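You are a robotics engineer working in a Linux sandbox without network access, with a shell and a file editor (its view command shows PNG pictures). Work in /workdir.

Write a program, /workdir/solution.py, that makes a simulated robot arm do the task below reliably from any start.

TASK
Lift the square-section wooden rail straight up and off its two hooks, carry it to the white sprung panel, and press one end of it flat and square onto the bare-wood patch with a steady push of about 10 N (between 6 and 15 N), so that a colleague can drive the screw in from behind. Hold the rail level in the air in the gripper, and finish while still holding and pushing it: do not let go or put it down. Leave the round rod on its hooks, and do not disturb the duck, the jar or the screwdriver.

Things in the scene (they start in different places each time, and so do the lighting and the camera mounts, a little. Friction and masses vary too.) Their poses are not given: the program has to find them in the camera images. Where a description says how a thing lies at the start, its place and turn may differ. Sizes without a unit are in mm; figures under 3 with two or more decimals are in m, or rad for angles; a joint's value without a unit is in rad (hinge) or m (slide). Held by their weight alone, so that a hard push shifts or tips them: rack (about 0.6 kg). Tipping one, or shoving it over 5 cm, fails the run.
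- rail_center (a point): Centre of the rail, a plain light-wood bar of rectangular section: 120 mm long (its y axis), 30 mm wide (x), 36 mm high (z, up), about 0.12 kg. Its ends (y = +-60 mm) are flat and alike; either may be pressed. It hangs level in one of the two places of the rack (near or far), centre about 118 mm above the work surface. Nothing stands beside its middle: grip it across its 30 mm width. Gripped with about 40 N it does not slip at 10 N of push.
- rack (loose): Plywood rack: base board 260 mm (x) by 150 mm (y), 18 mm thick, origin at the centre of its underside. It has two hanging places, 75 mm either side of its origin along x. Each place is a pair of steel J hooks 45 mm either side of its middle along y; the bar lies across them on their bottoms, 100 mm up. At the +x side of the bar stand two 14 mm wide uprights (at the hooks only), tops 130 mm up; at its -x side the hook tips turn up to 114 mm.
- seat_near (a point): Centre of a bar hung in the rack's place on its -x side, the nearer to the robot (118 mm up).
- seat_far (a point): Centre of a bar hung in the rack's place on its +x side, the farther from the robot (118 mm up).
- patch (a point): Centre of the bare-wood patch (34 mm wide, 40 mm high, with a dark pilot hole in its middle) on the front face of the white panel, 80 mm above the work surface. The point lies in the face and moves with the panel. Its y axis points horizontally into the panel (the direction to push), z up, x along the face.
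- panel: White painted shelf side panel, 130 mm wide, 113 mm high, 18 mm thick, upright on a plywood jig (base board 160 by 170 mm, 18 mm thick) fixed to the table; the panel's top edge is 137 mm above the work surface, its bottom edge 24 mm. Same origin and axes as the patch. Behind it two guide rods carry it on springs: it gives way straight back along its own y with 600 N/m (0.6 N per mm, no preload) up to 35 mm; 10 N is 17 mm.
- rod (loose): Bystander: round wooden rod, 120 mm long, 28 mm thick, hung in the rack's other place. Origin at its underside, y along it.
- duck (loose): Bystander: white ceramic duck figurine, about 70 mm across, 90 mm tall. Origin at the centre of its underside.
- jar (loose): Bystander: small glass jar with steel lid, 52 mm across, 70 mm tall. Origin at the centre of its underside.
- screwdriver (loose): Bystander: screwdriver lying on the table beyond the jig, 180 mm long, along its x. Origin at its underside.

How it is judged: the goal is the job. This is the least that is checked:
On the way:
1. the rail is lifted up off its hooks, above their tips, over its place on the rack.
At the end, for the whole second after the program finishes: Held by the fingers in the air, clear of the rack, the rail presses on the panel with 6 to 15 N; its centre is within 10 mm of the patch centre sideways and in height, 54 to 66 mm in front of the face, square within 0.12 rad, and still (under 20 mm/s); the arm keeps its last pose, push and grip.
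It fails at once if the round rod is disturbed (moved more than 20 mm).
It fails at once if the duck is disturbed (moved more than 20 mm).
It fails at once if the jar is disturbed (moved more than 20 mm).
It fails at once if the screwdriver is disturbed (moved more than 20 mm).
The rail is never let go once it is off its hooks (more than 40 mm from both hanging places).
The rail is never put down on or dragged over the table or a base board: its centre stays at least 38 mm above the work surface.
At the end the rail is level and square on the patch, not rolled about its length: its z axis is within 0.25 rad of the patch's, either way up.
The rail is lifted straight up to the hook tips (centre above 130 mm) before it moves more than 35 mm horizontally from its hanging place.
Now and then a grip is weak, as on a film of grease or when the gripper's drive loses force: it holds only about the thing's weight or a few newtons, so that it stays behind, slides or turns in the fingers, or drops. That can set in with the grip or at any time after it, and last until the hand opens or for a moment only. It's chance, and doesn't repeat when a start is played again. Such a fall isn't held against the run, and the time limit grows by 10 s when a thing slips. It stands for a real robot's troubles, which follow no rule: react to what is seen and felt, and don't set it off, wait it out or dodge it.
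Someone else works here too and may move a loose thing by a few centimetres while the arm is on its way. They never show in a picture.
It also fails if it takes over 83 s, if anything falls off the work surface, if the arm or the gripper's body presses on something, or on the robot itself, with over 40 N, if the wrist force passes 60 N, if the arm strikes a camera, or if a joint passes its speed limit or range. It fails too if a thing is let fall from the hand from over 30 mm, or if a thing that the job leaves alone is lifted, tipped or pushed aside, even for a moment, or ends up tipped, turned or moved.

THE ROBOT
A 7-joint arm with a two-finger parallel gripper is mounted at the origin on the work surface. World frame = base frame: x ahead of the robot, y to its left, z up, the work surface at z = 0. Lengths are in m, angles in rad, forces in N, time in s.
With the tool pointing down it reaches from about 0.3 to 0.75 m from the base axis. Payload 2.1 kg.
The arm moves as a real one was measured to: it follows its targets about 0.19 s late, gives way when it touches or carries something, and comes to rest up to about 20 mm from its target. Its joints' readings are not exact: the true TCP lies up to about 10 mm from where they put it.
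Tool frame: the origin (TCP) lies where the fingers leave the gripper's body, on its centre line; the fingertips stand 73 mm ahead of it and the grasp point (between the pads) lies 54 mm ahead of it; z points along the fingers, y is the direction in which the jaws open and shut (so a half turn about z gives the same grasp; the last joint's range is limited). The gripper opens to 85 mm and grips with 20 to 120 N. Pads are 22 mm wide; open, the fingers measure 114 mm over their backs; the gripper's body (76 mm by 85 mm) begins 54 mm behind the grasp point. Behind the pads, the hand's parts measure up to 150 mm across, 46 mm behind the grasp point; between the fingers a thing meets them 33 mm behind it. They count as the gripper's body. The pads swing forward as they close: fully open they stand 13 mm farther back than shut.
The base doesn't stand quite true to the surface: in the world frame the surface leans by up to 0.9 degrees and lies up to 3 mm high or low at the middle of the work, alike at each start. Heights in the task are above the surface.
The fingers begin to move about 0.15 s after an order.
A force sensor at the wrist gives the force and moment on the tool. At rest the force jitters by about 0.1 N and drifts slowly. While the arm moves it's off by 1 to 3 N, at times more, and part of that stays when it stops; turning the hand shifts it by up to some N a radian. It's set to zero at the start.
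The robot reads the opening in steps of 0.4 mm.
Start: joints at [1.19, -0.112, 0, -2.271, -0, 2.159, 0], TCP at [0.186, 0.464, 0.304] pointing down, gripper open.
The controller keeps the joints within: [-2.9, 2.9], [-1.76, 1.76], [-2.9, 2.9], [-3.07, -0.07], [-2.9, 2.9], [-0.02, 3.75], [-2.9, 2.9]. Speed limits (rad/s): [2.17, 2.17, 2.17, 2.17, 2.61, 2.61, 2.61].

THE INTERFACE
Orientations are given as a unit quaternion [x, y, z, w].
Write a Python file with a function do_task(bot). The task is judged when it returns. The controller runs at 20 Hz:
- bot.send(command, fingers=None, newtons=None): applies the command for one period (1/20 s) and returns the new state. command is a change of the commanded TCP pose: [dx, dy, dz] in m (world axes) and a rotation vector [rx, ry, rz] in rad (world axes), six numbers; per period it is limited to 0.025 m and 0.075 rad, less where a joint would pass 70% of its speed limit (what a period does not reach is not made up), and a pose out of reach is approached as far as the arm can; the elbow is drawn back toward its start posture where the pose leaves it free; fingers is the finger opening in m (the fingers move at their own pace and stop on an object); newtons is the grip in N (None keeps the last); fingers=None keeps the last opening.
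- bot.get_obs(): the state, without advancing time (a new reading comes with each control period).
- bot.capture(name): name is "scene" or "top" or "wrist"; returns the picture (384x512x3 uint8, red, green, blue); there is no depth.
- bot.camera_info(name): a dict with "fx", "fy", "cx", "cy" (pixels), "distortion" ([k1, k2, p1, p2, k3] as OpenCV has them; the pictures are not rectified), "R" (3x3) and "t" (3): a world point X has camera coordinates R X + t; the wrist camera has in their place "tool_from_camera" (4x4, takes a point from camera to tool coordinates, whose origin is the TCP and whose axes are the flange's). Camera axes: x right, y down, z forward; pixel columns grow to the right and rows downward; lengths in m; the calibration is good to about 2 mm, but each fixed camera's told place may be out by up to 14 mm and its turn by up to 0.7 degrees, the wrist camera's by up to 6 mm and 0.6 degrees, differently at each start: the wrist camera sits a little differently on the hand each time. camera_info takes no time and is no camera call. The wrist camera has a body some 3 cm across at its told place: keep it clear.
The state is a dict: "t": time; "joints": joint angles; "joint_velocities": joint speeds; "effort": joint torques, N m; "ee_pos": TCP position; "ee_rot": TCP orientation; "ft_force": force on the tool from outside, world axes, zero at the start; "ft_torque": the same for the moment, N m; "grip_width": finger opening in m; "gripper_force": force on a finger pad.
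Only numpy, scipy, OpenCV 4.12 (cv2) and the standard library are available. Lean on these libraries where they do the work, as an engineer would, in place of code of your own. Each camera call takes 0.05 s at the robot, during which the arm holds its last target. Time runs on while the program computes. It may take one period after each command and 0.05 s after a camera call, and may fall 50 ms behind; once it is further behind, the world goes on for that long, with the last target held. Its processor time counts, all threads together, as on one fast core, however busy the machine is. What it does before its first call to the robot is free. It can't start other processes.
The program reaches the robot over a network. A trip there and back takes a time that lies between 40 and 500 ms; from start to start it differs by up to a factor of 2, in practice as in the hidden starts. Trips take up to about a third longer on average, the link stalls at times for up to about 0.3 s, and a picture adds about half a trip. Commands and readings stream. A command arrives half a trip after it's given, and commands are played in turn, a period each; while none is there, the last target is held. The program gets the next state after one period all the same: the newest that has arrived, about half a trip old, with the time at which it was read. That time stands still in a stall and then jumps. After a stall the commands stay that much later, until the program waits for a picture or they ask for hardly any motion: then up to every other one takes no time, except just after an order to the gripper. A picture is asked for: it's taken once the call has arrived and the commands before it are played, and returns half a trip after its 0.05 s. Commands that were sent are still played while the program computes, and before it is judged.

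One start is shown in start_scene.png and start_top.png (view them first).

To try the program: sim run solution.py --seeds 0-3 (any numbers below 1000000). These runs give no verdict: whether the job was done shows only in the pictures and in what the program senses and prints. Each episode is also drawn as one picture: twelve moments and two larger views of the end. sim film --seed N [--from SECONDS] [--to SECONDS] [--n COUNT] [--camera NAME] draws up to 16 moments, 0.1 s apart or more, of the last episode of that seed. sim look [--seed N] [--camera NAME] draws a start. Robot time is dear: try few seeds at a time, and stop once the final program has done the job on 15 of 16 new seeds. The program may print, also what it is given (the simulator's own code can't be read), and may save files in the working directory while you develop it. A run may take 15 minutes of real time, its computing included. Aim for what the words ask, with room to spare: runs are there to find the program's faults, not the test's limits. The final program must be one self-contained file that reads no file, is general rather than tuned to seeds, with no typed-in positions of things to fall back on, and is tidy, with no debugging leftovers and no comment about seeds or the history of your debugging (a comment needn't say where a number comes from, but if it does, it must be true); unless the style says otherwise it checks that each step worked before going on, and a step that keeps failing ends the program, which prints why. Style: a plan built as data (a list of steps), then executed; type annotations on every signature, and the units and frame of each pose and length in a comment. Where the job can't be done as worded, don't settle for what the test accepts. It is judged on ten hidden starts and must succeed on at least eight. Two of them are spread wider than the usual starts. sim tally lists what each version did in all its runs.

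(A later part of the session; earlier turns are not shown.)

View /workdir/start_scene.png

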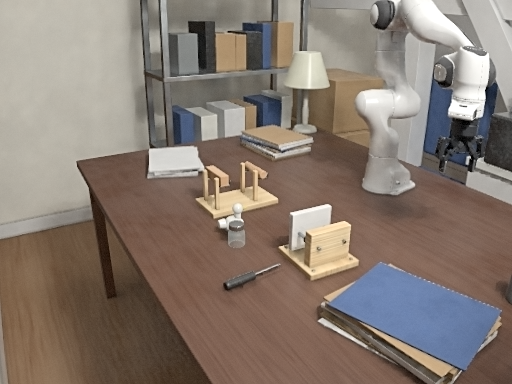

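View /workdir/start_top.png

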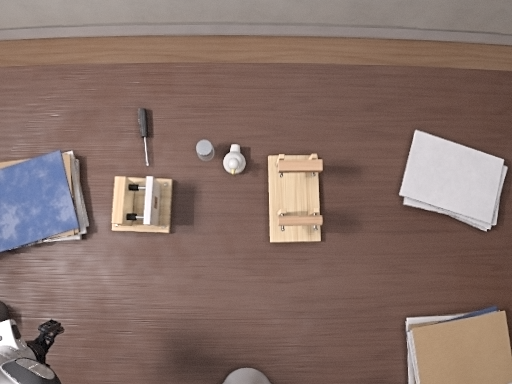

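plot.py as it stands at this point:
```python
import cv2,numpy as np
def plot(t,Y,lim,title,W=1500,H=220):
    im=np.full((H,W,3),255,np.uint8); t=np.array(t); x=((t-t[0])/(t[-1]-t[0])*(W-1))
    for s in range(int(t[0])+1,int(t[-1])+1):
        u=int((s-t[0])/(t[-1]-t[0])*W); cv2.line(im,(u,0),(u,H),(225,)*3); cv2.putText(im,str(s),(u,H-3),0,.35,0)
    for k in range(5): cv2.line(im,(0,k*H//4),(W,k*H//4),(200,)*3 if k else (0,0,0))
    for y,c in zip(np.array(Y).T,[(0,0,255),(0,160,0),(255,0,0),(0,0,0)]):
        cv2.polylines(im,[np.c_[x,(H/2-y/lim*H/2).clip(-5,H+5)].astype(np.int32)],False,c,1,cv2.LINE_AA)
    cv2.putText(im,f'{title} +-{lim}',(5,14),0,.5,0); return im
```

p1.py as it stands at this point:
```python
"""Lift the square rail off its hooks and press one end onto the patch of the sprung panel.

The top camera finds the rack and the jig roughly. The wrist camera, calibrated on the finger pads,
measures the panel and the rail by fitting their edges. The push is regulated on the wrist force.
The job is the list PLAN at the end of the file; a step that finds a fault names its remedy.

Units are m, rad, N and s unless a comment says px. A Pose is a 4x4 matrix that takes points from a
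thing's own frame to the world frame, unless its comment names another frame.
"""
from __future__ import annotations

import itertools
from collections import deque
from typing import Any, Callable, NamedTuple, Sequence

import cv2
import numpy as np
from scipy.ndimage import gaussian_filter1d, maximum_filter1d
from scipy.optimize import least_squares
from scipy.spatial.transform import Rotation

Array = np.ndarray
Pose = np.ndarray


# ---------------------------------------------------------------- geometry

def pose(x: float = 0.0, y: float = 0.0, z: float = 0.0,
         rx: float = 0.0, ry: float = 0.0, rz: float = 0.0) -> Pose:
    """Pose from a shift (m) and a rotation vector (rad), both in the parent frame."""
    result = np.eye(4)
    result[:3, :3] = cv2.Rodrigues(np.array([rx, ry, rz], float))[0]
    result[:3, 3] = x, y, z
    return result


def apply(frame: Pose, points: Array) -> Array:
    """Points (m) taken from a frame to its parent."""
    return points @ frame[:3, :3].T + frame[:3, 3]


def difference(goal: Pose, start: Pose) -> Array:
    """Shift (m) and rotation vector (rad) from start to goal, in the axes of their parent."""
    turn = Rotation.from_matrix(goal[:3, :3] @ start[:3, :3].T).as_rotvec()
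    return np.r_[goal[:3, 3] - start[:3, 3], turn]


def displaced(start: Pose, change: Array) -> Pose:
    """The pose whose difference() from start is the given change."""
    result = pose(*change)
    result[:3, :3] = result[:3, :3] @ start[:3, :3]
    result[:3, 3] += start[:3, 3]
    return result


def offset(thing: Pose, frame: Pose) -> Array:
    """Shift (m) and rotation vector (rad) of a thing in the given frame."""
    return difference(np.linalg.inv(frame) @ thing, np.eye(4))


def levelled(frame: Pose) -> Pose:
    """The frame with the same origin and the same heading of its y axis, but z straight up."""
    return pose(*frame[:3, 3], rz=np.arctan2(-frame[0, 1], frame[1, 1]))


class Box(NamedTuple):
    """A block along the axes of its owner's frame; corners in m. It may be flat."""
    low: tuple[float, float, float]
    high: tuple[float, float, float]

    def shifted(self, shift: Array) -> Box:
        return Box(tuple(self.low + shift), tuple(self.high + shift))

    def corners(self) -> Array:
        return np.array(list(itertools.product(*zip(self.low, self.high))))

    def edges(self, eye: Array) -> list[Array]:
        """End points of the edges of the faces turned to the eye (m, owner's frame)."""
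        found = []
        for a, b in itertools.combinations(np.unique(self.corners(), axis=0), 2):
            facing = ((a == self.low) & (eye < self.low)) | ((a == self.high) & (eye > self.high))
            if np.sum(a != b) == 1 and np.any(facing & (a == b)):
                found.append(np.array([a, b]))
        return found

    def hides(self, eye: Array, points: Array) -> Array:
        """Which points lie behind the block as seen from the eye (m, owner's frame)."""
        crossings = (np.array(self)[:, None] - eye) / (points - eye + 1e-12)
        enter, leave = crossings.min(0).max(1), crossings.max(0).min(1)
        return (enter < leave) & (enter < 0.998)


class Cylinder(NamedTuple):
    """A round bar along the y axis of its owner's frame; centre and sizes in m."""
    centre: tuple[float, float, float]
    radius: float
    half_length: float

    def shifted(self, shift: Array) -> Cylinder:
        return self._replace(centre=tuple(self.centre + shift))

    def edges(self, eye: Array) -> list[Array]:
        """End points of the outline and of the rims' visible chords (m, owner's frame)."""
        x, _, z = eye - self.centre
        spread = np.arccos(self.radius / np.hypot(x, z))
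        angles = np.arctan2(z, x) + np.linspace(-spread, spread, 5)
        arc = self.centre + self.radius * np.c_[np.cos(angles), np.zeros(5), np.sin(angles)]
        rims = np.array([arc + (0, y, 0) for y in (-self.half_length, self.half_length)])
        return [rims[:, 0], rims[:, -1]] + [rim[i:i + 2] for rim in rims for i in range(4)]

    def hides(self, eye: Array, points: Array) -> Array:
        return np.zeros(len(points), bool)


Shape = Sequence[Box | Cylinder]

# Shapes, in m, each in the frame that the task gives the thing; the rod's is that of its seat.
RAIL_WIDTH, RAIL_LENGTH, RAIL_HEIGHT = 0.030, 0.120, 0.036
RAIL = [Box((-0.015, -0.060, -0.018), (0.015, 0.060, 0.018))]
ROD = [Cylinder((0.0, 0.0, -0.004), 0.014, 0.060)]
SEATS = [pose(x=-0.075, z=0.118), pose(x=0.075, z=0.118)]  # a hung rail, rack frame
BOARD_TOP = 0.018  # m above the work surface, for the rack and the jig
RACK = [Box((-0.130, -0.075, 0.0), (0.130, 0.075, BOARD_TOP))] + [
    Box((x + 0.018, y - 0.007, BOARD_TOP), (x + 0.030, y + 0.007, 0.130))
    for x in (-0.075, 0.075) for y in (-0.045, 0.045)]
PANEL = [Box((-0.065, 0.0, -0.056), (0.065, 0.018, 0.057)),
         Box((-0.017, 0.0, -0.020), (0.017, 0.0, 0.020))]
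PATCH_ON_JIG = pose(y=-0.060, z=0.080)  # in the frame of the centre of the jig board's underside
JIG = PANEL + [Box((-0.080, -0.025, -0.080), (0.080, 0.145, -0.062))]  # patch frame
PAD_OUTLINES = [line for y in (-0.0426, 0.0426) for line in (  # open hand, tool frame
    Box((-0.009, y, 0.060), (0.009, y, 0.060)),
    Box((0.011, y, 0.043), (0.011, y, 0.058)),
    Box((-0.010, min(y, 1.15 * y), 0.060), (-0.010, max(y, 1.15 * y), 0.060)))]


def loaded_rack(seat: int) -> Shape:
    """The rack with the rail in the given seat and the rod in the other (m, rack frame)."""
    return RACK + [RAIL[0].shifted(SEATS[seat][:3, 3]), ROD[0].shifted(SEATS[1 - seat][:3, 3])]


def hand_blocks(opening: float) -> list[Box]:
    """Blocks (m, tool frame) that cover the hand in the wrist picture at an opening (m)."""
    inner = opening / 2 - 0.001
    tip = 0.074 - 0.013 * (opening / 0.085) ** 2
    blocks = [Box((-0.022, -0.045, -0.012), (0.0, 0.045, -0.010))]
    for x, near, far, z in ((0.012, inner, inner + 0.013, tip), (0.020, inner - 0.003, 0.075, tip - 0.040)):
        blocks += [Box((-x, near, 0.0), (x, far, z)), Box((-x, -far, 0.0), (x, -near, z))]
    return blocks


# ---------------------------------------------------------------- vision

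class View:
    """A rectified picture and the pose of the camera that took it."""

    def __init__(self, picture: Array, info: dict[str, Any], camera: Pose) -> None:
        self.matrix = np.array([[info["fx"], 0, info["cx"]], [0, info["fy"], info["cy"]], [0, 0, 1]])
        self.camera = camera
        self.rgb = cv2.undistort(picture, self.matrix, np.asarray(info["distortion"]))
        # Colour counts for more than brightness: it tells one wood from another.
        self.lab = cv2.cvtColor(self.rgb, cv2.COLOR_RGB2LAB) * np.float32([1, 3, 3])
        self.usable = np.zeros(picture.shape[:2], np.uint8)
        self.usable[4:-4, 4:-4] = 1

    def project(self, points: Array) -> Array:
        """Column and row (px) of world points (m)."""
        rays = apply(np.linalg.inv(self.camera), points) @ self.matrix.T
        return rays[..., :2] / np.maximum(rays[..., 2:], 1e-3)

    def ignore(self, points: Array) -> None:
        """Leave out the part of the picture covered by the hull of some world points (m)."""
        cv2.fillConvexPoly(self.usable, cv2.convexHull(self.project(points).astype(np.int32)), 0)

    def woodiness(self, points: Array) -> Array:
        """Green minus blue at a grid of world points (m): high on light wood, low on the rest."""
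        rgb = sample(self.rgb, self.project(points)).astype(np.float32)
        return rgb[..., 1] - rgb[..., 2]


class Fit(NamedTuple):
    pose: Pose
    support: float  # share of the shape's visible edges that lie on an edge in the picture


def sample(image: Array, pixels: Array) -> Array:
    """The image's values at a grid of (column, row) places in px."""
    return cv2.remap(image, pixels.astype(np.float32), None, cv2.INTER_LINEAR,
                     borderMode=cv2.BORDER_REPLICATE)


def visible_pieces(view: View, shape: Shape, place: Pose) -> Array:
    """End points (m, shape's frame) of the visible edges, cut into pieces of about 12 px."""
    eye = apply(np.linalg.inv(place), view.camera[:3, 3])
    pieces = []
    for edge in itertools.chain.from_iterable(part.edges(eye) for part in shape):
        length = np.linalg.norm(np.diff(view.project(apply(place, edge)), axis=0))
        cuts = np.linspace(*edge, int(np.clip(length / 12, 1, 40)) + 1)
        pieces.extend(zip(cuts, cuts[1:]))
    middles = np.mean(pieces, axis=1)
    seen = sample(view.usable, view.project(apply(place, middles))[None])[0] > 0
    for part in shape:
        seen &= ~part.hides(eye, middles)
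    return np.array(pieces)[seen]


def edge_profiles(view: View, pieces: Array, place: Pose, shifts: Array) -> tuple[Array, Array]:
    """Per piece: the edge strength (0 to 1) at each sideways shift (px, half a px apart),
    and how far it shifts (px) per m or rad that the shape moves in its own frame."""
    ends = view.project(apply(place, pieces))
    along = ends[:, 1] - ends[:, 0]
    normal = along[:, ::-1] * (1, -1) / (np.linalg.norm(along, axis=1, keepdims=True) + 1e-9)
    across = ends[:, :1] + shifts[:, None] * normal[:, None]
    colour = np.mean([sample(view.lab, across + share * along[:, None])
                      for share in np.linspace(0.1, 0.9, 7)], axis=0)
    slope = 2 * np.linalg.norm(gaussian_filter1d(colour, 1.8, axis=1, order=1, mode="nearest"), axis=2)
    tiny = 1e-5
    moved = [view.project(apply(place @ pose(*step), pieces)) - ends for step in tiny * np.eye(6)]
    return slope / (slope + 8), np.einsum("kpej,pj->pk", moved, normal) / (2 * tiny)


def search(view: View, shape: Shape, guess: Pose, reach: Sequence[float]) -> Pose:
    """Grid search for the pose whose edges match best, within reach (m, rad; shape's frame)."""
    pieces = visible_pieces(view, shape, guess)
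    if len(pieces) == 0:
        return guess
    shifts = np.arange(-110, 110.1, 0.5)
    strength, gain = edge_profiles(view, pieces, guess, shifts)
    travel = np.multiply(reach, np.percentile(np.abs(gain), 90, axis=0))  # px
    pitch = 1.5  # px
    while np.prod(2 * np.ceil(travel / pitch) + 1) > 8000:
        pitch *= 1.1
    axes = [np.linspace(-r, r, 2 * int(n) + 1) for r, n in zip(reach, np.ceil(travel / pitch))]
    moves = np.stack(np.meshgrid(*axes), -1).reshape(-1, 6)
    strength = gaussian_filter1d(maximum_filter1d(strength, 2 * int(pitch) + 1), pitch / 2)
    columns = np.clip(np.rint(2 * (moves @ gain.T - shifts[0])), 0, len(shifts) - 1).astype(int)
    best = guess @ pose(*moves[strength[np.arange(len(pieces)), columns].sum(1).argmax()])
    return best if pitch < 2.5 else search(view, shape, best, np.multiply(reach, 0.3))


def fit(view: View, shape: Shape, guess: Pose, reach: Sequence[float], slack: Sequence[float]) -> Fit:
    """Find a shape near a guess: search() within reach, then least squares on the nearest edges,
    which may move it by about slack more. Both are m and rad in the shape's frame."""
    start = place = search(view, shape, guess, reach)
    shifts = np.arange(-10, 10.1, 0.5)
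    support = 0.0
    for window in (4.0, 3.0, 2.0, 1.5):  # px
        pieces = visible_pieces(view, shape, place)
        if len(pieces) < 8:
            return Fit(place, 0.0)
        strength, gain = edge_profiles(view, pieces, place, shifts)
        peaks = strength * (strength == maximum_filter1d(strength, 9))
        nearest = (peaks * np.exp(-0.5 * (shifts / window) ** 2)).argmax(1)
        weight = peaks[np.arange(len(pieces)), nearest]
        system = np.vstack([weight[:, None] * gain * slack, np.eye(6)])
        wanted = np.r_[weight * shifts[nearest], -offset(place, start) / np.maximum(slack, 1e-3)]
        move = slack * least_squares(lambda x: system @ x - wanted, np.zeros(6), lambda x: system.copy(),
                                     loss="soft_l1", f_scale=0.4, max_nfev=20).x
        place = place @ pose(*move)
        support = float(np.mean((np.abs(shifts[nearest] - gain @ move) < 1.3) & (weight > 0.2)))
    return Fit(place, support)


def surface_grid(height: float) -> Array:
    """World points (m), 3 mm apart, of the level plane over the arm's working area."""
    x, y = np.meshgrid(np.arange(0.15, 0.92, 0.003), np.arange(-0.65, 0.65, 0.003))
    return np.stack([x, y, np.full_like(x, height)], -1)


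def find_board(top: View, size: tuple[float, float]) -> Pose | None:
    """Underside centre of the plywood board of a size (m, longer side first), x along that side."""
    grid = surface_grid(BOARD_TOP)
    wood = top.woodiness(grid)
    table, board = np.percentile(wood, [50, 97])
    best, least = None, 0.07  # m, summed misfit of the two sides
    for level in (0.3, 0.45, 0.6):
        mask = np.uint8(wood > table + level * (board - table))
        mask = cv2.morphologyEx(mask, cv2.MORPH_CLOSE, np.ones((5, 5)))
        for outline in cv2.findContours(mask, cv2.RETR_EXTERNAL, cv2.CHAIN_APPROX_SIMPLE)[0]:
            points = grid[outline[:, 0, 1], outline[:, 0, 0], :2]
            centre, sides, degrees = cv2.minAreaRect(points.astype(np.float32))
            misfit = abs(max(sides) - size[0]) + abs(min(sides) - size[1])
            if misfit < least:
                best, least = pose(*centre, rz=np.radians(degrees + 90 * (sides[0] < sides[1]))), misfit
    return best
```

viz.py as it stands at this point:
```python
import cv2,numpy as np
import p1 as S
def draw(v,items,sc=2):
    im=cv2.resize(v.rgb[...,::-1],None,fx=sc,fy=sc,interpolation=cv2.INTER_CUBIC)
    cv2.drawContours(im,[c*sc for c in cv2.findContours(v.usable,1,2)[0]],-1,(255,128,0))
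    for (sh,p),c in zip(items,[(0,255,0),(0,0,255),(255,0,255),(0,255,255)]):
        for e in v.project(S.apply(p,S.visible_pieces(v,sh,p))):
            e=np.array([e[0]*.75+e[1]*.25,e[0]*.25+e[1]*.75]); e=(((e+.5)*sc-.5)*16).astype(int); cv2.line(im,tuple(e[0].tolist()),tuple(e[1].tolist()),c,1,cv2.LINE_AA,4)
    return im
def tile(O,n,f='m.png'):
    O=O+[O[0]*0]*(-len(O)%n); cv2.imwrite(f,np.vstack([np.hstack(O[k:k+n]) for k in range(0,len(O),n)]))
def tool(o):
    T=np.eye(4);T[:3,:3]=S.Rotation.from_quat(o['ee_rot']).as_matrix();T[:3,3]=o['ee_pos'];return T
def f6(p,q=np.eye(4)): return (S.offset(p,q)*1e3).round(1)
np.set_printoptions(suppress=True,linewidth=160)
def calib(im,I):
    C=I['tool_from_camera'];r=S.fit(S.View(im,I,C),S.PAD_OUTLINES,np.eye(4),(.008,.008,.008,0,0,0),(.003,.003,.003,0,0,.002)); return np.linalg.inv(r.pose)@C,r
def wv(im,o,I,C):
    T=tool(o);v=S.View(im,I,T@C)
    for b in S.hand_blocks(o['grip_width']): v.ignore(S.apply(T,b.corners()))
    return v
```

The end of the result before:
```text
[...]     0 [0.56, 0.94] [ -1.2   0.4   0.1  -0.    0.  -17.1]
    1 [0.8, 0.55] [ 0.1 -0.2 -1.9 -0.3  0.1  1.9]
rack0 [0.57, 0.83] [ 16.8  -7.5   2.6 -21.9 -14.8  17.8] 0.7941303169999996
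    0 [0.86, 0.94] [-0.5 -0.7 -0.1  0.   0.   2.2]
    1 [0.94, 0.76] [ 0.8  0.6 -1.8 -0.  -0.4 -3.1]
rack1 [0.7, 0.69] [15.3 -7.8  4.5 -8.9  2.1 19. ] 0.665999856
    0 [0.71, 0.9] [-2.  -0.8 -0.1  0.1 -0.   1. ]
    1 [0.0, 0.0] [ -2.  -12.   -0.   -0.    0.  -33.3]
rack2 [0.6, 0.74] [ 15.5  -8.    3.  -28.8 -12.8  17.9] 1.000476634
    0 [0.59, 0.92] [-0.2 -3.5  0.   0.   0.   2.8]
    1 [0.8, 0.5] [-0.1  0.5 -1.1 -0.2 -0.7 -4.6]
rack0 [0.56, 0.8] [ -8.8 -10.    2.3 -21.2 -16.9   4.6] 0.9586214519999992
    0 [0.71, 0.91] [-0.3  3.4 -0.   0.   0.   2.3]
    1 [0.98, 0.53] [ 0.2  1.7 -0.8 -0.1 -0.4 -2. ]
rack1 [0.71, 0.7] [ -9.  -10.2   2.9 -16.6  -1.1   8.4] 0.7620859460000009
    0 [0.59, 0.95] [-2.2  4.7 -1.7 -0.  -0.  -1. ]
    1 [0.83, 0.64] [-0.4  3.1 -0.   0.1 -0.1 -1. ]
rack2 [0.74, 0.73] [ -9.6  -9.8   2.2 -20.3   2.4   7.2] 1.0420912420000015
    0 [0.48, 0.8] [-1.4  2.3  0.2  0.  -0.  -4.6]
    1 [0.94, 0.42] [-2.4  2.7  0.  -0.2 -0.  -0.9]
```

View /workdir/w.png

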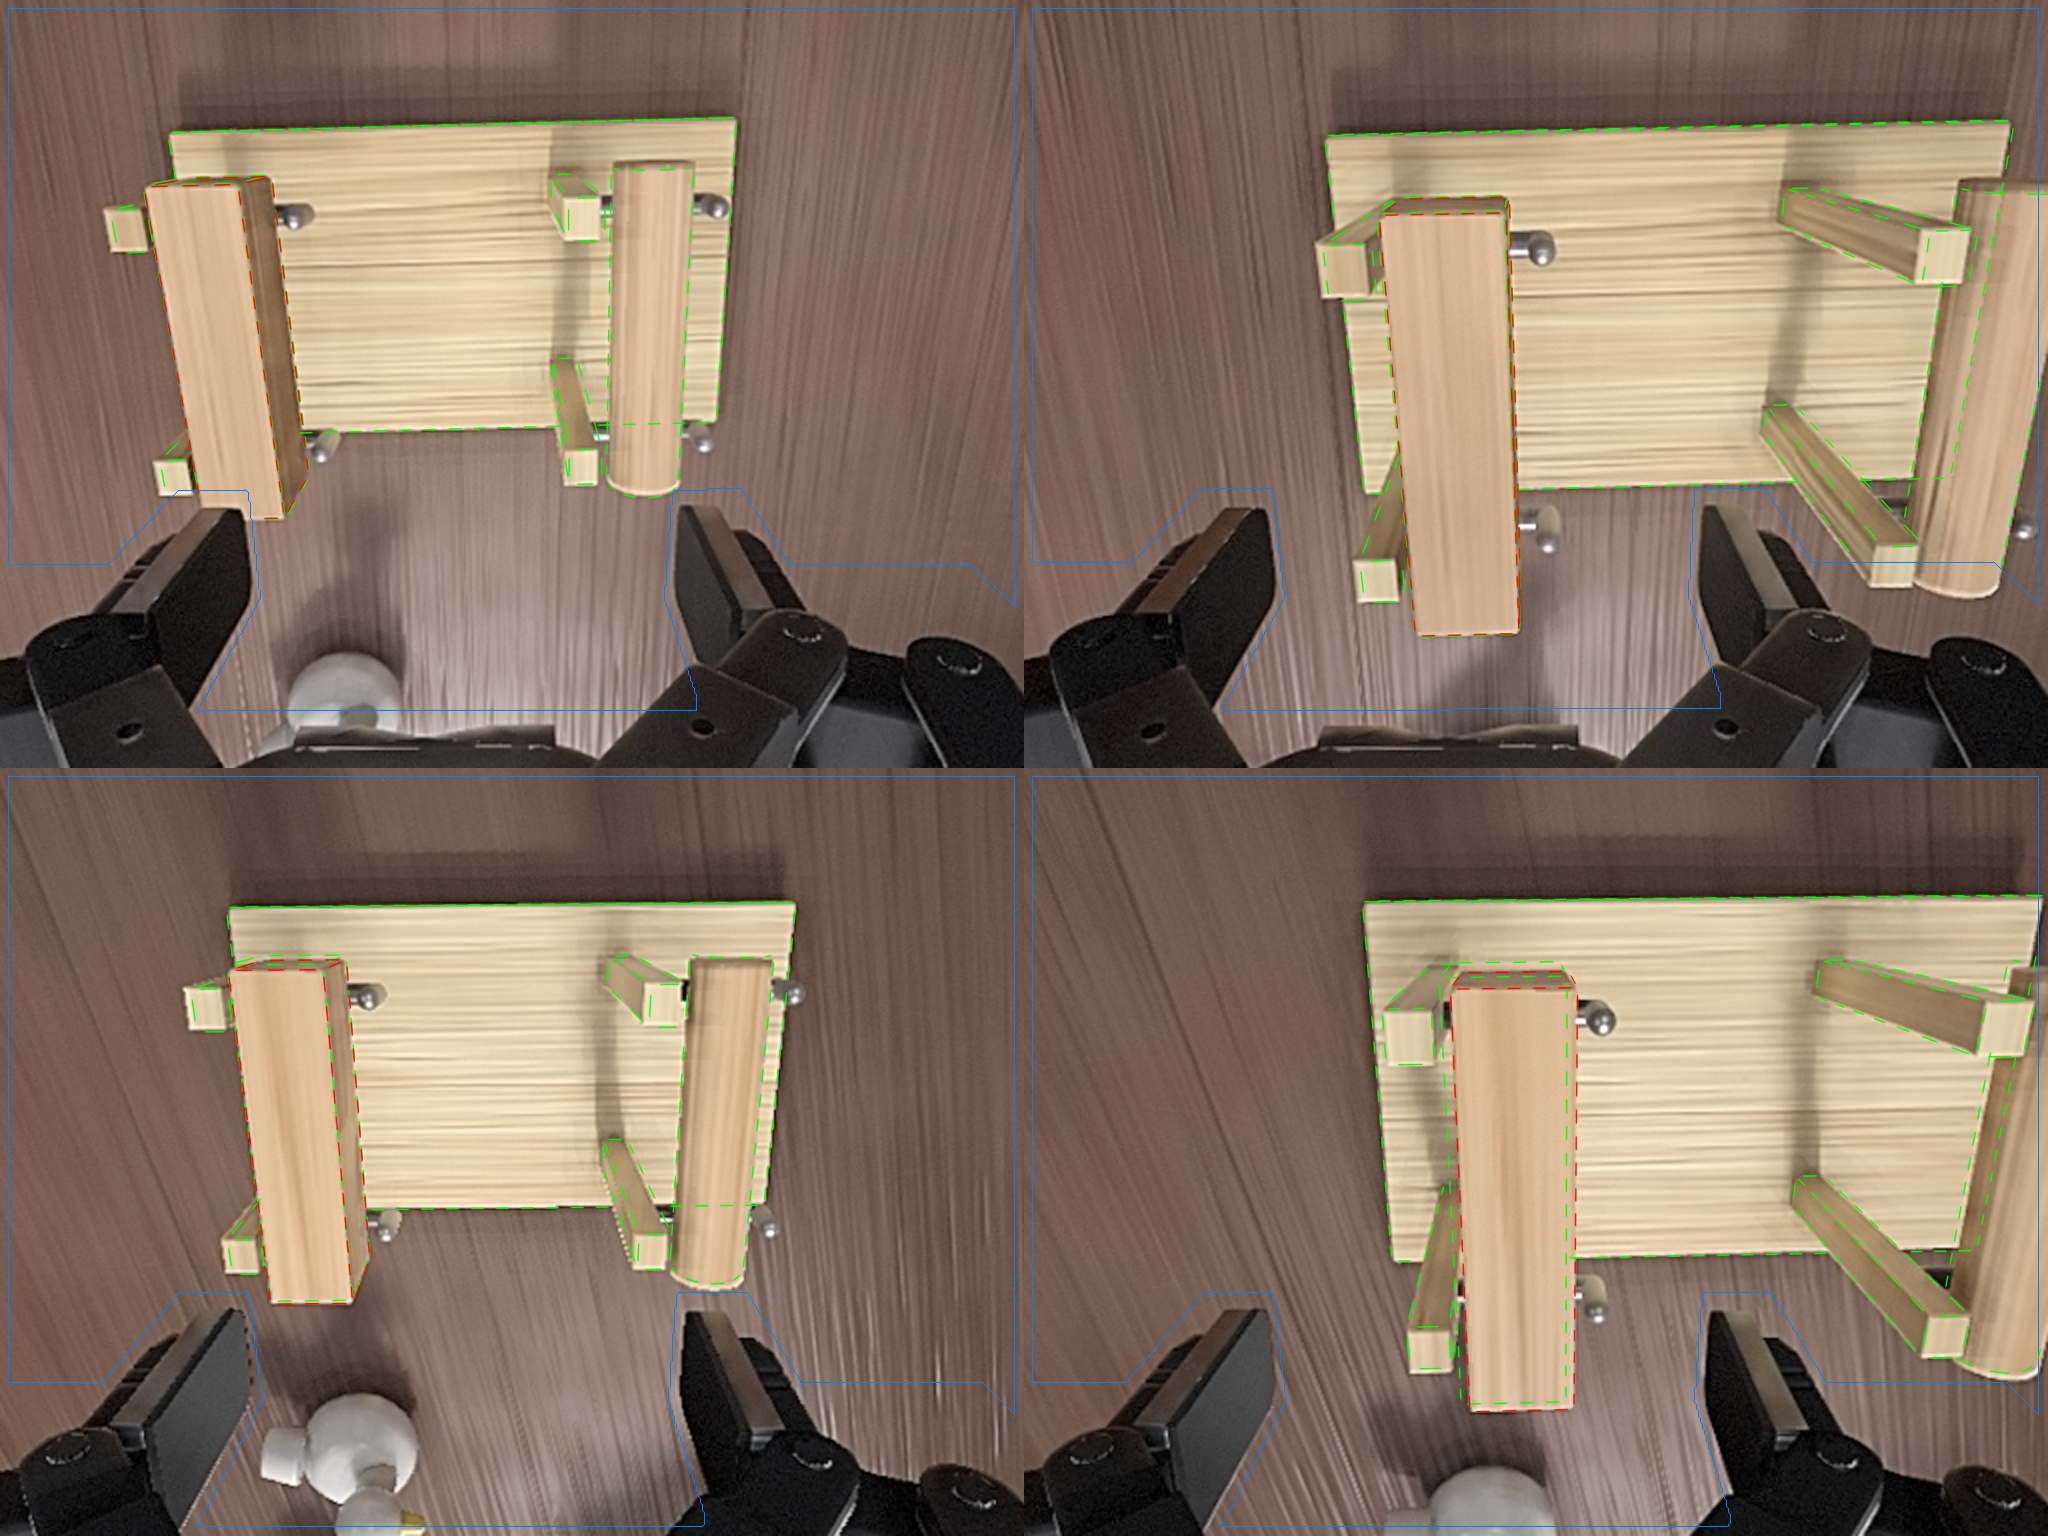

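```bash
cd /workdir; python3 - <<'E'
s=open('p1.py').read()
s=s.replace("x + 0.030, y","x + 0.032, y")
s=s.replace('''lie on an edge in the picture
''','''lie on an edge in the picture
    contrast: float  # the same share, weighted by the strength of those edges
''').replace("    support = 0.0\n","").replace("Fit(place, 0.0)","Fit(place, 0.0, 0.0)")
s=s.replace('''        support = float(np.mean((np.abs(shifts[nearest] - gain @ move) < 1.3) & (weight > 0.2)))
    return Fit(place, support)''','''    matched = (np.abs(shifts[nearest] - gain @ move) < 1.3) & (weight > 0.2)
    return Fit(place, float(np.mean(matched)), float(np.mean(matched * weight ** 2)))''')
s+='''

def find_patch(top: View, board: Pose) -> Pose:
    """The patch on the jig's board: of the four ways it could face, the one with a white panel."""
    x, y = np.meshgrid(np.linspace(-0.06, 0.06, 25), np.linspace(-0.012, 0.030, 15))
    around_top_edge = np.stack([x, y, np.full_like(x, PANEL[0].high[2])], -1)  # m, patch frame

    def whiteness(patch: Pose) -> float:
        return -np.percentile(top.woodiness(apply(patch, around_top_edge)), 70, axis=1).min()

    return max((board @ pose(rz=k * np.pi / 2) @ PATCH_ON_JIG for k in range(4)), key=whiteness)


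def find_rack(view: View, guess: Pose, rail_seat: int | None) -> Fit:
    """The rack near a guess. With the rail's seat unknown, each seat is taken to hold a rail."""
    bars = [(ROD if rail_seat == 1 - k else RAIL)[0].shifted(seat[:3, 3]) for k, seat in enumerate(SEATS)]
    return fit(view, RACK + bars, guess, (0.06, 0.06, 0, 0, 0, 0.2), (0.005, 0.005, 0.005, 0.003, 0.003, 0.03))


def find_hung(view: View, bar: Shape, seat: Pose) -> Fit:
    """A bar on the hooks of a seat."""
    return fit(view, bar, seat @ pose(x=-0.002), (0.007, 0.016, 0, 0, 0, 0.1),
               (0.002, 0.002, 0.001, 0.002, 0.002, 0.02))


def find_held(view: View, expected: Pose) -> Fit:
    """The rail between the pads, where it can only have slid along them or turned about its x axis."""
    slack = (0.002, 0.003, 0.003, 0.03, 0.003, 0.02)
    best = fit(view, RAIL, expected, (0.002, 0.008, 0.005, 0.05, 0, 0), slack)
    if best.support < 0.8:
        for pitch in (-0.6, -0.3, 0.0, 0.3, 0.6):
            other = fit(view, RAIL, expected @ pose(z=-0.005, rx=pitch), (0, 0.035, 0.018, 0.17, 0, 0), slack)
            if other.contrast > 1.15 * best.contrast:
                best = other
    return best
'''
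s=s.replace(s[s.index('def loaded_rack'):s.index('def hand_blocks')],'')
open('p1.py','w').write(s)
E
cat > p2.py <<'E'


# ---------------------------------------------------------------- faults

class Fault(Exception):
    """A step did not work. Unless REMEDIES lists its kind, the step is tried again."""


class RailMissed(Fault):
    """The rail is not in the hand, or not where it was seen."""


class RailSlipped(Fault):
    """The rail is still in the hand, but the grip did not hold it."""


class Hopeless(Fault):
    """There is no safe way to go on."""


# ---------------------------------------------------------------- arm

PERIOD = 0.05  # s
OPEN = 0.085  # m, finger opening
FAST, SLOW = 0.22, 0.05  # m/s, mean speeds of the TCP in free space and near things
TURN_RATE = 0.65  # rad/s, mean
LAST_JOINT_RANGE = 2.75  # rad either way, short of the limit


def last_joint(tool: Pose) -> float:
    """Approximate angle (rad) of joint 7 for a downward tool pose."""
    return float(np.angle(complex(*tool[:2, 3]) / complex(*tool[:2, 0])))


class Arm:
    """Streams TCP poses to the robot, and trims away the offset that joint friction leaves."""

    def __init__(self, bot: Any) -> None:
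        self.bot = bot
        self.state = bot.get_obs()
        self.lens = bot.camera_info("wrist")
        self.mount: Pose = np.asarray(self.lens["tool_from_camera"])  # wrist camera, tool frame
        self.targets = deque([self.tool], maxlen=18)  # the wanted poses that the arm may lag behind
        self.forces = deque([self.state["ft_force"]], maxlen=4)
        self.loaded = False  # whether the fingers should have the rail between them

    @property
    def tool(self) -> Pose:
        """The TCP's pose by the joint readings."""
        return pose(*self.state["ee_pos"], *Rotation.from_quat(self.state["ee_rot"]).as_rotvec())

    @property
    def force(self) -> Array:
        """Smoothed force on the tool (N, world axes)."""
        return np.mean(self.forces, axis=0)

    def send(self, change: Array, **fingers: float) -> None:
        """One period with a change (m, rad; world axes) of the commanded pose."""
        self.state = self.bot.send(change, **fingers)
        self.forces.append(self.state["ft_force"])
        if self.loaded and self.state["grip_width"] < RAIL_WIDTH - 0.008:
            self.loaded = False
            raise RailMissed("the fingers are empty")

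    def trim(self, error: Array) -> Array:
        """One period's correction for a pose error (m, rad). It is gentle because of the lag,
        with an extra share for small errors, which would otherwise not overcome the friction."""
        small = np.repeat([0.0015, 0.006], 3)
        return PERIOD * (0.6 * np.clip(error, -20 * small, 20 * small) + 0.9 * np.clip(error, -small, small))

    def follow(self, target: Pose, trimmed: bool = True) -> None:
        """One period towards a wanted TCP pose."""
        change = difference(target, self.targets[-1])
        self.targets.append(target)
        if trimmed:
            nearest = min(self.targets, key=lambda past: np.linalg.norm(past[:3, 3] - self.state["ee_pos"]))
            change += self.trim(difference(nearest, self.tool))
        self.send(change)

    def move(self, goal: Pose, speed: float, force_limit: float = 20.0) -> bool:
        """Go straight to a TCP pose. If the force changes by force_limit (N), stop and return False."""
        start, force_before = self.targets[-1], self.force
        swing = np.angle(complex(*goal[:2, 3]) / complex(*start[:2, 3]))
        twist = last_joint(goal) - last_joint(start)
        spin = np.r_[np.zeros(5), swing - twist]  # the way round that keeps joint 7 in range
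        rest = difference(goal, displaced(start, spin))
        distance = np.linalg.norm(rest[:3])
        turn = max(abs(twist), np.linalg.norm(spin[3:] + rest[3:]))
        seconds = max(distance / speed, 2.8 * np.sqrt(distance), turn / TURN_RATE, 0.2)
        for phase in np.linspace(0, np.pi, int(seconds / PERIOD) + 2)[1:]:
            share = (1 - np.cos(phase)) / 2
            self.follow(displaced(displaced(start, share * spin), share * rest), trimmed=speed <= SLOW)
            if np.linalg.norm(self.force - force_before) > force_limit:
                self.stop()
                return False
        return True

    def stop(self) -> None:
        """Take back the part of the ordered motion that the arm has not made yet."""
        start, back = self.targets[-1], difference(self.tool, self.targets[-1])
        count = 2 + int(np.linalg.norm(back[:3]) / 0.008)
        for k in range(1, count + 1):
            self.follow(displaced(start, back * k / count), trimmed=False)

    def settle(self, tolerance: Sequence[float], seconds: float = 2.5) -> float:
        """Wait until the TCP keeps within a tolerance (m, tool axes) of the wanted pose.
        Returns the distance left (m)."""
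        goal, calm = self.targets[-1], 0
        for _ in range(int(seconds / PERIOD)):
            self.follow(goal)
            inside = np.abs(offset(self.tool, goal)) < np.r_[tolerance, 0.02, 0.02, 0.02]
            calm = calm + 1 if inside.all() else 0
            if calm == 4:
                break
        return float(np.linalg.norm(difference(goal, self.tool)[:3]))

    def pause(self, seconds: float) -> None:
        for _ in range(int(seconds / PERIOD)):
            self.follow(self.targets[-1], trimmed=False)

    def set_fingers(self, opening: float, newtons: float) -> float:
        """Order an opening (m), wait for the fingers to stop, and return their opening (m)."""
        before = last = self.state["grip_width"]
        self.send(np.zeros(6), fingers=opening, newtons=newtons)
        changed = self.state["t"]
        for _ in range(int(2.5 / PERIOD)):
            self.pause(PERIOD)
            width = self.state["grip_width"]
            if abs(width - last) > 0.0005:
                last, changed = width, self.state["t"]
            if abs(width - opening) < 0.002 or (last != before and self.state["t"] > changed + 0.25):
                break
        return self.state["grip_width"]

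    def look(self) -> View:
        """A wrist picture, taken at rest, with the hand left out."""
        self.pause(0.3)
        picture = self.bot.capture("wrist")
        self.state = self.bot.get_obs()
        self.targets.extend([self.targets[-1]] * self.targets.maxlen)
        view = View(picture, self.lens, self.tool @ self.mount)
        for block in hand_blocks(self.state["grip_width"]):
            view.ignore(apply(self.tool, block.corners()))
        return view


# ---------------------------------------------------------------- steps

GRIP, PUSH = 60.0, 10.0  # N
SPRING = 600.0  # N/m, of the panel
HAND_DOWN = pose(rz=np.pi / 2) @ pose(rx=np.pi)  # jaws across a frame's x, camera on its -y side
HAND_ON_RAIL = pose(z=0.058) @ HAND_DOWN  # TCP when gripping, rail frame
HOVER = 0.068  # m above the gripping pose: the whole rail is in view, a held one clear of the rack
TRAVEL_HEIGHT = 0.250  # m, world z of the TCP at which a held rail passes over everything
STANDOFF = 0.015  # m from the rail's end to the panel's face before the push


class Job:
    """What the steps know about the scene."""

    def __init__(self, bot: Any) -> None:
        self.arm = Arm(bot)
        self.patch: Pose | None = None  # with the springs at rest
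        self.rack: Pose | None = None
        self.seat: int | None = None  # index in SEATS of the rail's place
        self.rail: Pose | None = None  # where it rests
        self.held: Pose = np.linalg.inv(HAND_ON_RAIL)  # the gripped rail, tool frame
        self.unloaded_force = np.zeros(3)  # N, world axes: the sensor's reading before the push

    def tool_for(self, rail: Pose) -> Pose:
        """The TCP pose that puts the held rail at a pose."""
        return rail @ np.linalg.inv(self.held)

    def rail_on_patch(self, depth: float) -> Pose:
        """The rail square on the patch, with the panel pushed back by depth (m)."""
        return self.patch @ pose(y=depth - RAIL_LENGTH / 2)

    def push_force(self) -> float:
        """The push on the panel (N)."""
        return float((self.unloaded_force - self.arm.force) @ self.patch[:3, 1])


def require(condition: bool, reason: str, kind: type[Fault] = Fault) -> None:
    if not condition:
        raise kind(reason)


def raised(frame: Pose, height: float) -> Pose:
    """The frame, moved straight up if need be so that its world z is at least height (m)."""
    return pose(z=max(0.0, height - frame[2, 3])) @ frame


def within_wrist_range(thing: Pose, tool: Pose) -> Pose:
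    """A bar's frame or its half turn about z: the one that joint 7 reaches sooner from a TCP pose."""
    def effort(frame: Pose) -> tuple[bool, float]:
        angle = last_joint(frame @ HAND_DOWN)
        return abs(angle) > LAST_JOINT_RANGE, abs(angle - last_joint(tool))

    return min(thing, thing @ pose(rz=np.pi), key=effort)


def travel(arm: Arm, goal: Pose) -> None:
    """Rise clear of the things on the table, then go to a TCP pose above them."""
    if arm.targets[-1][2, 3] < TRAVEL_HEIGHT - 0.02:
        require(arm.move(raised(arm.targets[-1], TRAVEL_HEIGHT), 2 * SLOW), "the way up is blocked")
    require(arm.move(goal, FAST), "the hand struck something on its way", Hopeless)


def calibrate_camera(job: Job) -> None:
    """Correct the wrist camera's told place by where it sees the open finger pads."""
    arm = job.arm
    view = View(arm.bot.capture("wrist"), arm.lens, arm.mount)  # its "world" is the tool frame
    pads = fit(view, PAD_OUTLINES, pose(), (0.008, 0.008, 0.008, 0, 0, 0), (0.003, 0.003, 0.003, 0, 0, 0.002))
    require(pads.support > 0.5, "the finger pads are not recognised")
    arm.mount = np.linalg.inv(pads.pose) @ arm.mount


def survey(job: Job) -> None:
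    """Find the rack and the patch roughly in the top picture."""
    info = job.arm.bot.camera_info("top")
    camera = np.linalg.inv(pose(*info["t"], *Rotation.from_matrix(info["R"]).as_rotvec()))
    top = View(job.arm.bot.capture("top"), info, camera)
    rack, jig = find_board(top, RACK_BOARD), find_board(top, JIG_BOARD)
    require(rack is not None and jig is not None, "the rack or the jig is not in the top picture")
    job.rack = rack if rack[0, 0] > 0 else rack @ pose(rz=np.pi)
    job.patch = find_patch(top, jig)


def measure_patch(job: Job) -> None:
    """Fit the panel in a wrist picture from above and in front."""
    travel(job.arm, job.patch @ pose(y=-0.045, z=0.180, rx=0.25) @ HAND_DOWN)
    panel = fit(job.arm.look(), PANEL, job.patch, (0.04, 0.04, 0.012, 0, 0, 0.15),
                (0.005, 0.005, 0.005, 0.005, 0.005, 0.03))
    require(panel.support > 0.65, "the panel is not recognised")
    job.patch = panel.pose


def tell_rail_from_rod(job: Job) -> None:
    """From above the rack's middle, where the rail shows two faces, see which seat holds it."""
    arm = job.arm
    travel(arm, within_wrist_range(job.rack, arm.tool) @ pose(y=0.025, z=0.320) @ HAND_DOWN)
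    view = arm.look()
    rack = find_rack(view, job.rack, None)
    require(rack.support > 0.45, "the rack is not recognised")
    job.rack = rack.pose
    squareness = [find_hung(view, RAIL, job.rack @ seat).contrast - find_hung(view, ROD, job.rack @ seat).contrast
                  for seat in SEATS]
    require(np.ptp(squareness) > 0.05, "the rail cannot be told from the rod")
    job.seat = int(np.argmax(squareness))
    job.rail = job.rack @ SEATS[job.seat]


def measure_rail(job: Job) -> None:
    """Fit the rack and the rail from just above the rail's seat; follow the rack if it was moved."""
    arm = job.arm
    expected = job.rack @ SEATS[job.seat]
    travel(arm, pose(z=HOVER) @ within_wrist_range(expected, arm.tool) @ HAND_ON_RAIL)
    view = arm.look()
    rack = find_rack(view, job.rack, job.seat)
    require(rack.support > 0.45, "the rack is not where it was", RackLost)
    job.rack = rack.pose
    seat = job.rack @ SEATS[job.seat]
    require(np.linalg.norm(offset(seat, expected)[:3]) < 0.015, "the rack was moved")
    rail = find_hung(view, RAIL, seat)
    require(rail.support > 0.6, "the rail is not on its hooks", Hopeless)
    job.rail = rail.pose


def reach_rail(job: Job) -> None:
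    """Lower the open fingers around the rail's middle, and see that it is still there."""
    arm = job.arm
    job.rail = within_wrist_range(job.rail, arm.tool)
    grasp = job.rail @ HAND_ON_RAIL
    arrived = arm.move(pose(z=HOVER) @ grasp, 2 * SLOW, 8.0) and arm.move(grasp, SLOW, 6.0)
    require(arrived, "the fingers met something on the way down", RailMissed)
    require(arm.settle((0.004, 0.0015, 0.0025)) < 0.008, "the hand did not get to the rail", RailMissed)
    rail = fit(arm.look(), RAIL, job.rail, (0.008, 0.008, 0, 0, 0, 0.05), (0.002, 0.002, 0.002, 0.003, 0.003, 0.02))
    require(rail.support > 0.55, "the rail is not between the fingers", RailMissed)
    job.rail = rail.pose


def grip_rail(job: Job) -> None:
    """Close the fingers, which centres the rail between them, and check its width."""
    arm = job.arm
    _, along, up, pitch, _, _ = offset(job.rail, arm.tool @ np.linalg.inv(HAND_ON_RAIL))
    job.held = np.linalg.inv(HAND_ON_RAIL) @ pose(y=along, z=up, rx=pitch)
    width = arm.set_fingers(0.0, GRIP)
    require(abs(width - RAIL_WIDTH) < 0.003, f"the fingers stopped at {width * 1000:.1f} mm", RailMissed)
    arm.loaded = True


def lift_rail(job: Job) -> None:
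    """Straight up, clear of the hook tips and the uprights."""
    require(job.arm.move(pose(z=HOVER) @ job.arm.targets[-1], SLOW, 10.0), "the rail is caught", RailSlipped)


def check_grip(job: Job) -> None:
    """Measure the rail in the fingers, and compare with where it was before."""
    arm = job.arm
    view = arm.look()
    tool = arm.tool
    arm.pause(PERIOD)
    rail = find_held(view, tool @ job.held)
    require(rail.support > 0.5, "the rail is not recognised in the hand")
    slip = offset(rail.pose, tool @ job.held)
    job.held = np.linalg.inv(tool) @ rail.pose
    slid, turned = np.linalg.norm(slip[:3]), abs(slip[3])
    require(slid < 0.006 and turned < 0.1,
            f"the rail slid {slid * 1000:.0f} mm and turned {turned:.2f} rad in the fingers", RailSlipped)


def carry_rail(job: Job) -> None:
    """Over to the panel and down in front of the patch."""
    arm = job.arm
    ready = job.tool_for(job.rail_on_patch(-STANDOFF))
    travel(arm, raised(job.tool_for(job.rail_on_patch(-1.7 * STANDOFF)), TRAVEL_HEIGHT - 0.01))
    arm.pause(0.3)
    require(arm.move(ready, SLOW, 6.0), "the rail met something on the way down")
    require(arm.settle((0.005, 0.002, 0.002)) < 0.008, "the hand did not get to the panel")


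def press_rail(job: Job) -> None:
    """Advance until the push is steady at its set value, keeping the rail on the patch's axis."""
    arm = job.arm
    calm = 0
    for _ in range(int(12 / PERIOD)):
        push = job.push_force()
        depth = offset(arm.tool @ job.held, job.rail_on_patch(0.0))[1]  # m, if the grip holds
        goal = job.tool_for(job.rail_on_patch(depth))
        arm.targets.append(goal)
        require(depth - push / SPRING < 0.009, "the hand advances but the push does not grow", RailSlipped)
        require(push < 2 * PUSH, "the panel does not give way", Hopeless)
        error = difference(goal, arm.tool)
        advance = np.clip(0.9 * (PUSH - push) / SPRING, -0.014, 0.014)  # m/s
        arm.send(arm.trim(error) + np.r_[PERIOD * advance * job.patch[:3, 1], 0, 0, 0])
        steady = abs(push - PUSH) < 1.0 and np.linalg.norm(error[:3]) < 0.003 and np.linalg.norm(error[3:]) < 0.03
        calm = calm + 1 if steady else 0
        if calm == 10:
            return
    raise Fault("the push does not settle")


def zero_force(job: Job) -> None:
    """Read the force sensor at rest, with the rail clear of the panel."""
    job.arm.pause(0.25)
    job.unloaded_force = job.arm.force


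def check_result(job: Job) -> None:
    """With the arm left alone, the push must hold and the rail must be square on the patch."""
    check_grip(job)
    job.arm.pause(0.3)
    push = job.push_force()
    side, _, height, *turn = offset(job.arm.tool @ job.held, job.patch)
    result = (f"{push:.1f} N, {side * 1000:.1f} mm sideways, {height * 1000:.1f} mm high, "
              f"{np.linalg.norm(turn):.3f} rad out of square")
    require(abs(push - PUSH) < 2.0 and max(abs(side), abs(height)) < 0.004 and np.linalg.norm(turn) < 0.06, result)
    print(f"Holding the rail on the patch: {result}.")


def back_off(job: Job) -> None:
    """Leave the panel if the rail is at it, rise, and see how the rail now lies in the fingers."""
    arm = job.arm
    depth = offset(arm.tool @ job.held, job.rail_on_patch(-1.7 * STANDOFF))[1]  # m
    if depth > 0:
        arm.move(pose(*(-depth * job.patch[:3, 1])) @ arm.targets[-1], SLOW)
    require(arm.move(raised(arm.targets[-1], TRAVEL_HEIGHT + 0.01), 2 * SLOW), "the way up is blocked")
    view = arm.look()
    rail = find_held(view, arm.tool @ job.held)
    require(rail.support > 0.5, "the rail is not recognised in the hand")
    job.held = np.linalg.inv(arm.tool) @ rail.pose


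def hang_rail(job: Job) -> None:
    """Put the rail back on its hooks, the only place where it may be let go for a new grip."""
    arm = job.arm
    seat = within_wrist_range(job.rack @ SEATS[job.seat], arm.tool)
    travel(arm, pose(z=HOVER) @ job.tool_for(seat))
    view = arm.look()
    view.ignore(apply(arm.tool @ job.held, 1.1 * RAIL[0].corners()))
    rack = find_rack(view, job.rack, job.seat)
    require(rack.support > 0.45, "the rack is not recognised")
    job.rack = rack.pose
    seat = within_wrist_range(job.rack @ SEATS[job.seat] @ pose(x=-0.003), arm.tool)  # midway to the tips
    require(arm.move(pose(z=0.036) @ job.tool_for(seat), SLOW, 6.0), "the rail met something above its hooks")
    arm.settle((0.003, 0.0015, 0.004))
    arm.move(job.tool_for(seat), SLOW / 2, 5.0)
    arm.settle((0.004, 0.003, 0.002), 1.2)
    require(offset(arm.tool @ job.held, seat)[2] < 0.008, "the rail does not go down onto its hooks")


def open_hand(job: Job) -> None:
    """Open the fingers, which are empty or around a resting rail."""
    job.arm.loaded = False
    require(job.arm.set_fingers(OPEN, GRIP) > OPEN - 0.005, "the fingers do not open")


# ---------------------------------------------------------------- plan

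Step = Callable[[Job], None]

DELIVER: list[Step] = [reach_rail, grip_rail, lift_rail, check_grip,
                       carry_rail, check_grip, zero_force, press_rail, check_result]
PLAN: list[Step] = [calibrate_camera, survey, measure_patch, tell_rail_from_rod, measure_rail, *DELIVER]
REMEDIES: dict[type[Fault], list[Step]] = {  # each takes the place of the steps that are left
    RackLost: [tell_rail_from_rod, measure_rail, *DELIVER],
    RailMissed: [open_hand, measure_rail, *DELIVER],
    RailSlipped: [back_off, hang_rail, open_hand, measure_rail, *DELIVER],
}
TRIES = 4  # failures of one step that end the program


def do_task(bot: Any) -> None:
    """Execute PLAN. On success the arm is left holding the rail against the patch."""
    job, steps, failures = Job(bot), list(PLAN), Counter()
    while steps:
        step = steps.pop(0)
        try:
            step(job)
        except Fault as fault:
            failures[step] += 1
            print(f"{job.arm.state['t']:.1f} s, {step.__name__}: {fault}.")
            if isinstance(fault, Hopeless) or failures[step] == TRIES:
                print(f"Giving up, the job is not done: {fault}.")
                return
            steps = list(REMEDIES.get(type(fault), [step, *steps]))
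E
python3 - <<'E'
s=open('/workdir/p1.py').read()+open('/workdir/p2.py').read()
s=s.replace("import deque","import Counter, deque").replace('''class RailMissed''','''class RackLost(Fault):
    """The rack is not where it was seen."""


class RailMissed''',1).replace("BOARD_TOP = 0.018","RACK_BOARD, JIG_BOARD = (0.260, 0.150), (0.170, 0.160)\nBOARD_TOP = 0.018")
open('/workdir/solution.py','w').write(s)
E
rm p1.py p2.py; sed -i 's/import p1 as S/import solution as S/' viz.py
cat > hook.py <<'E'

# ---- development harness (appended to solution.py)
import pickle, time
np.set_printoptions(suppress=True,linewidth=160)
_do=do_task; D={'log':[],'shots':[],'steps':[]}; _cur=['']; _job=[None]
def _wrap(f):
    def g(job):
        _cur[0]=f.__name__; _job[0]=job; D['steps'].append((f.__name__,job.arm.state['t']))
        INJECT(f.__name__,job)
        try: f(job)
        finally:
            if D['shots'] and 'after' not in D['shots'][-1]: D['shots'][-1]['after']={k:v for k,v in vars(job).items() if k!='arm'}
    g.__name__=f.__name__; return g
_w={}
for L in [PLAN,*REMEDIES.values()]: L[:]=[_w.setdefault(f,_wrap(f)) for f in L]
_fit=fit
def fit(v,sh,*a):
    r=_fit(v,sh,*a); D['shots'][-1]['fits'].append(([(type(p).__name__,tuple(p)) for p in sh],r.pose,r.support,r.contrast)); return r
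def INJECT(n,job): pass
def TAMPER(c,k): return c,k
class _B:
    def __init__(s,b): s.b=b; s.get_obs=b.get_obs; s.camera_info=b.camera_info
    def send(s,c,**k):
        c,k=TAMPER(c,k)
        o=s.b.send(c,**k); D['log'].append((_cur[0],_job[0].arm.targets[-1],o)); return o
    def capture(s,n):
        im=s.b.capture(n); j=_job[0]
        D['shots'].append(dict(step=_cur[0],cam=n,im=im,obs=s.b.get_obs(),info=s.b.camera_info(n),mount=j.arm.mount,fits=[],job={k:v for k,v in vars(j).items() if k!='arm'})); return im
def do_task(bot):
    b=_B(bot); name='d/r_%d_%04d.pkl'%(time.time()%1e6,np.random.default_rng().integers(9999))
    try:
        _do(b); print('end t=%.1f'%bot.get_obs()['t'],name); _cur[0]='after'; j=_job[0]
        if j.arm.loaded:
            F=[(j.unloaded_force-b.send(np.zeros(6))['ft_force'])@j.patch[:3,1] for _ in range(26)]; print('push after %.1f..%.1f'%(min(F),max(F)))
        b.capture('scene'); b.capture('top')
        print(' '.join('%s:%s'%(s['step'][:9],','.join('%.2f/%.2f'%f[2:] for f in s['fits'][:6])) for s in D['shots'] if s['fits']))
    finally: pickle.dump(D,open(name,'wb'))
E
cat > go.sh <<'E'
cat solution.py hook.py $2 > dev.py; sim run dev.py --seeds $1 | tee -a runs.log | grep -v -e drawn -e printed:
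E
cat >> viz.py <<'E'
import pickle,re
def runs():
    R={}
    for l in open('runs.log'):
        m=re.match(r'seed (\d+):',l)
        if m: s=int(m[1])
        m=re.search(r'd/r_\S+pkl',l)
        if m: R[s]=m[0]
    return R
def load(s): return pickle.load(open(runs()[s],'rb'))
def sv(s): return wv(s['im'],s['obs'],s['info'],s['mount'])
def show(s,sc=1):
    if s['cam']!='wrist' or s['step'].startswith('calib'): return cv2.resize(s['im'][...,::-1],None,fx=sc,fy=sc)
    F=s['fits']
    if len(F)>2: F=[F[0],max(F[1:],key=lambda f:f[3])]
    im=draw(sv(s),[([getattr(S,n)(*p) for n,p in f[0]],f[1]) for f in F if f[2]>0],sc)
    cv2.putText(im,'%s %.1f'%(s['step'],s['obs']['t']),(8,20),0,.5,(255,255,255)); return im
def curves(D):
    from plot import plot
    L=D['log'];t=[l[2]['t'] for l in L]
    return np.vstack([plot(t,[S.offset(tool(l[2]),l[1])[:3]*1e3 for l in L],12,'err tool'),plot(t,[S.offset(tool(l[2]),l[1])[3:] for l in L],.06,'rot'),plot(t,[np.r_[l[2]['ft_force'],l[2]['gripper_force']/10] for l in L],12,'F')])
E
sh go.sh 0-1; sh go.sh 7
```

```text
seed 0: ran (34.38 s, 0.52 s of it while the program computed)
  peaks (forces smoothed over 0.04 s; joint_speed as a share of its limit): {'wrist_N': 9.48, 'joint_speed': 0.45}
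    Holding the rail on the patch: 9.5 N, 0.2 mm sideways, -0.3 mm high, 0.003 rad out of square.
    end t=30.7 d/r_216553_3001.pkl
    push after 9.4..9.7
    calibrate:0.67/0.33 measure_p:0.87/0.45 tell_rail:0.64/0.35,0.35/0.20,0.83/0.42,0.95/0.48,0.64/0.26 measure_r:0.84/0.47,0.90/0.49 reach_rai:0.91/0.46 check_gri:0.90/0.50 check_gri:0.94/0.59 check_res:0.97/0.59
seed 1: stopped at 83.00 s: out of time (83.0 s, 0.97 s of it while the program computed)
  peaks (forces smoothed over 0.04 s; joint_speed as a share of its limit): {'wrist_N': 15.81, 'joint_speed': 0.41}
    23.8 s, check_grip: the rail slid 6 mm and turned 0.02 rad in the fingers.
    61.1 s, check_result: the rail slid 10 mm and turned 0.20 rad in the fingers.
    71.3 s, hang_rail: the rail does not go down onto its hooks.
    79.0 s, hang_rail: the rail does not go down onto its hooks.
2 run
seed 7: ran (37.69 s, 0.53 s of it while the program computed)
  peaks (forces smoothed over 0.04 s; joint_speed as a share of its limit): {'wrist_N': 9.75, 'joint_speed': 0.44}
    Holding the rail on the patch: 9.4 N, 0.3 mm sideways, -0.5 mm high, 0.004 rad out of square.
    end t=33.8 d/r_216613_1433.pkl
    push after 9.3..9.6
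    calibrate:0.75/0.41 measure_p:0.82/0.43 tell_rail:0.81/0.46,0.62/0.35,0.85/0.45,0.87/0.42,0.72/0.20 measure_r:0.87/0.48,0.84/0.42 reach_rai:0.95/0.46 check_gri:0.94/0.48 check_gri:0.94/0.53 check_res:0.97/0.55
1 run
```

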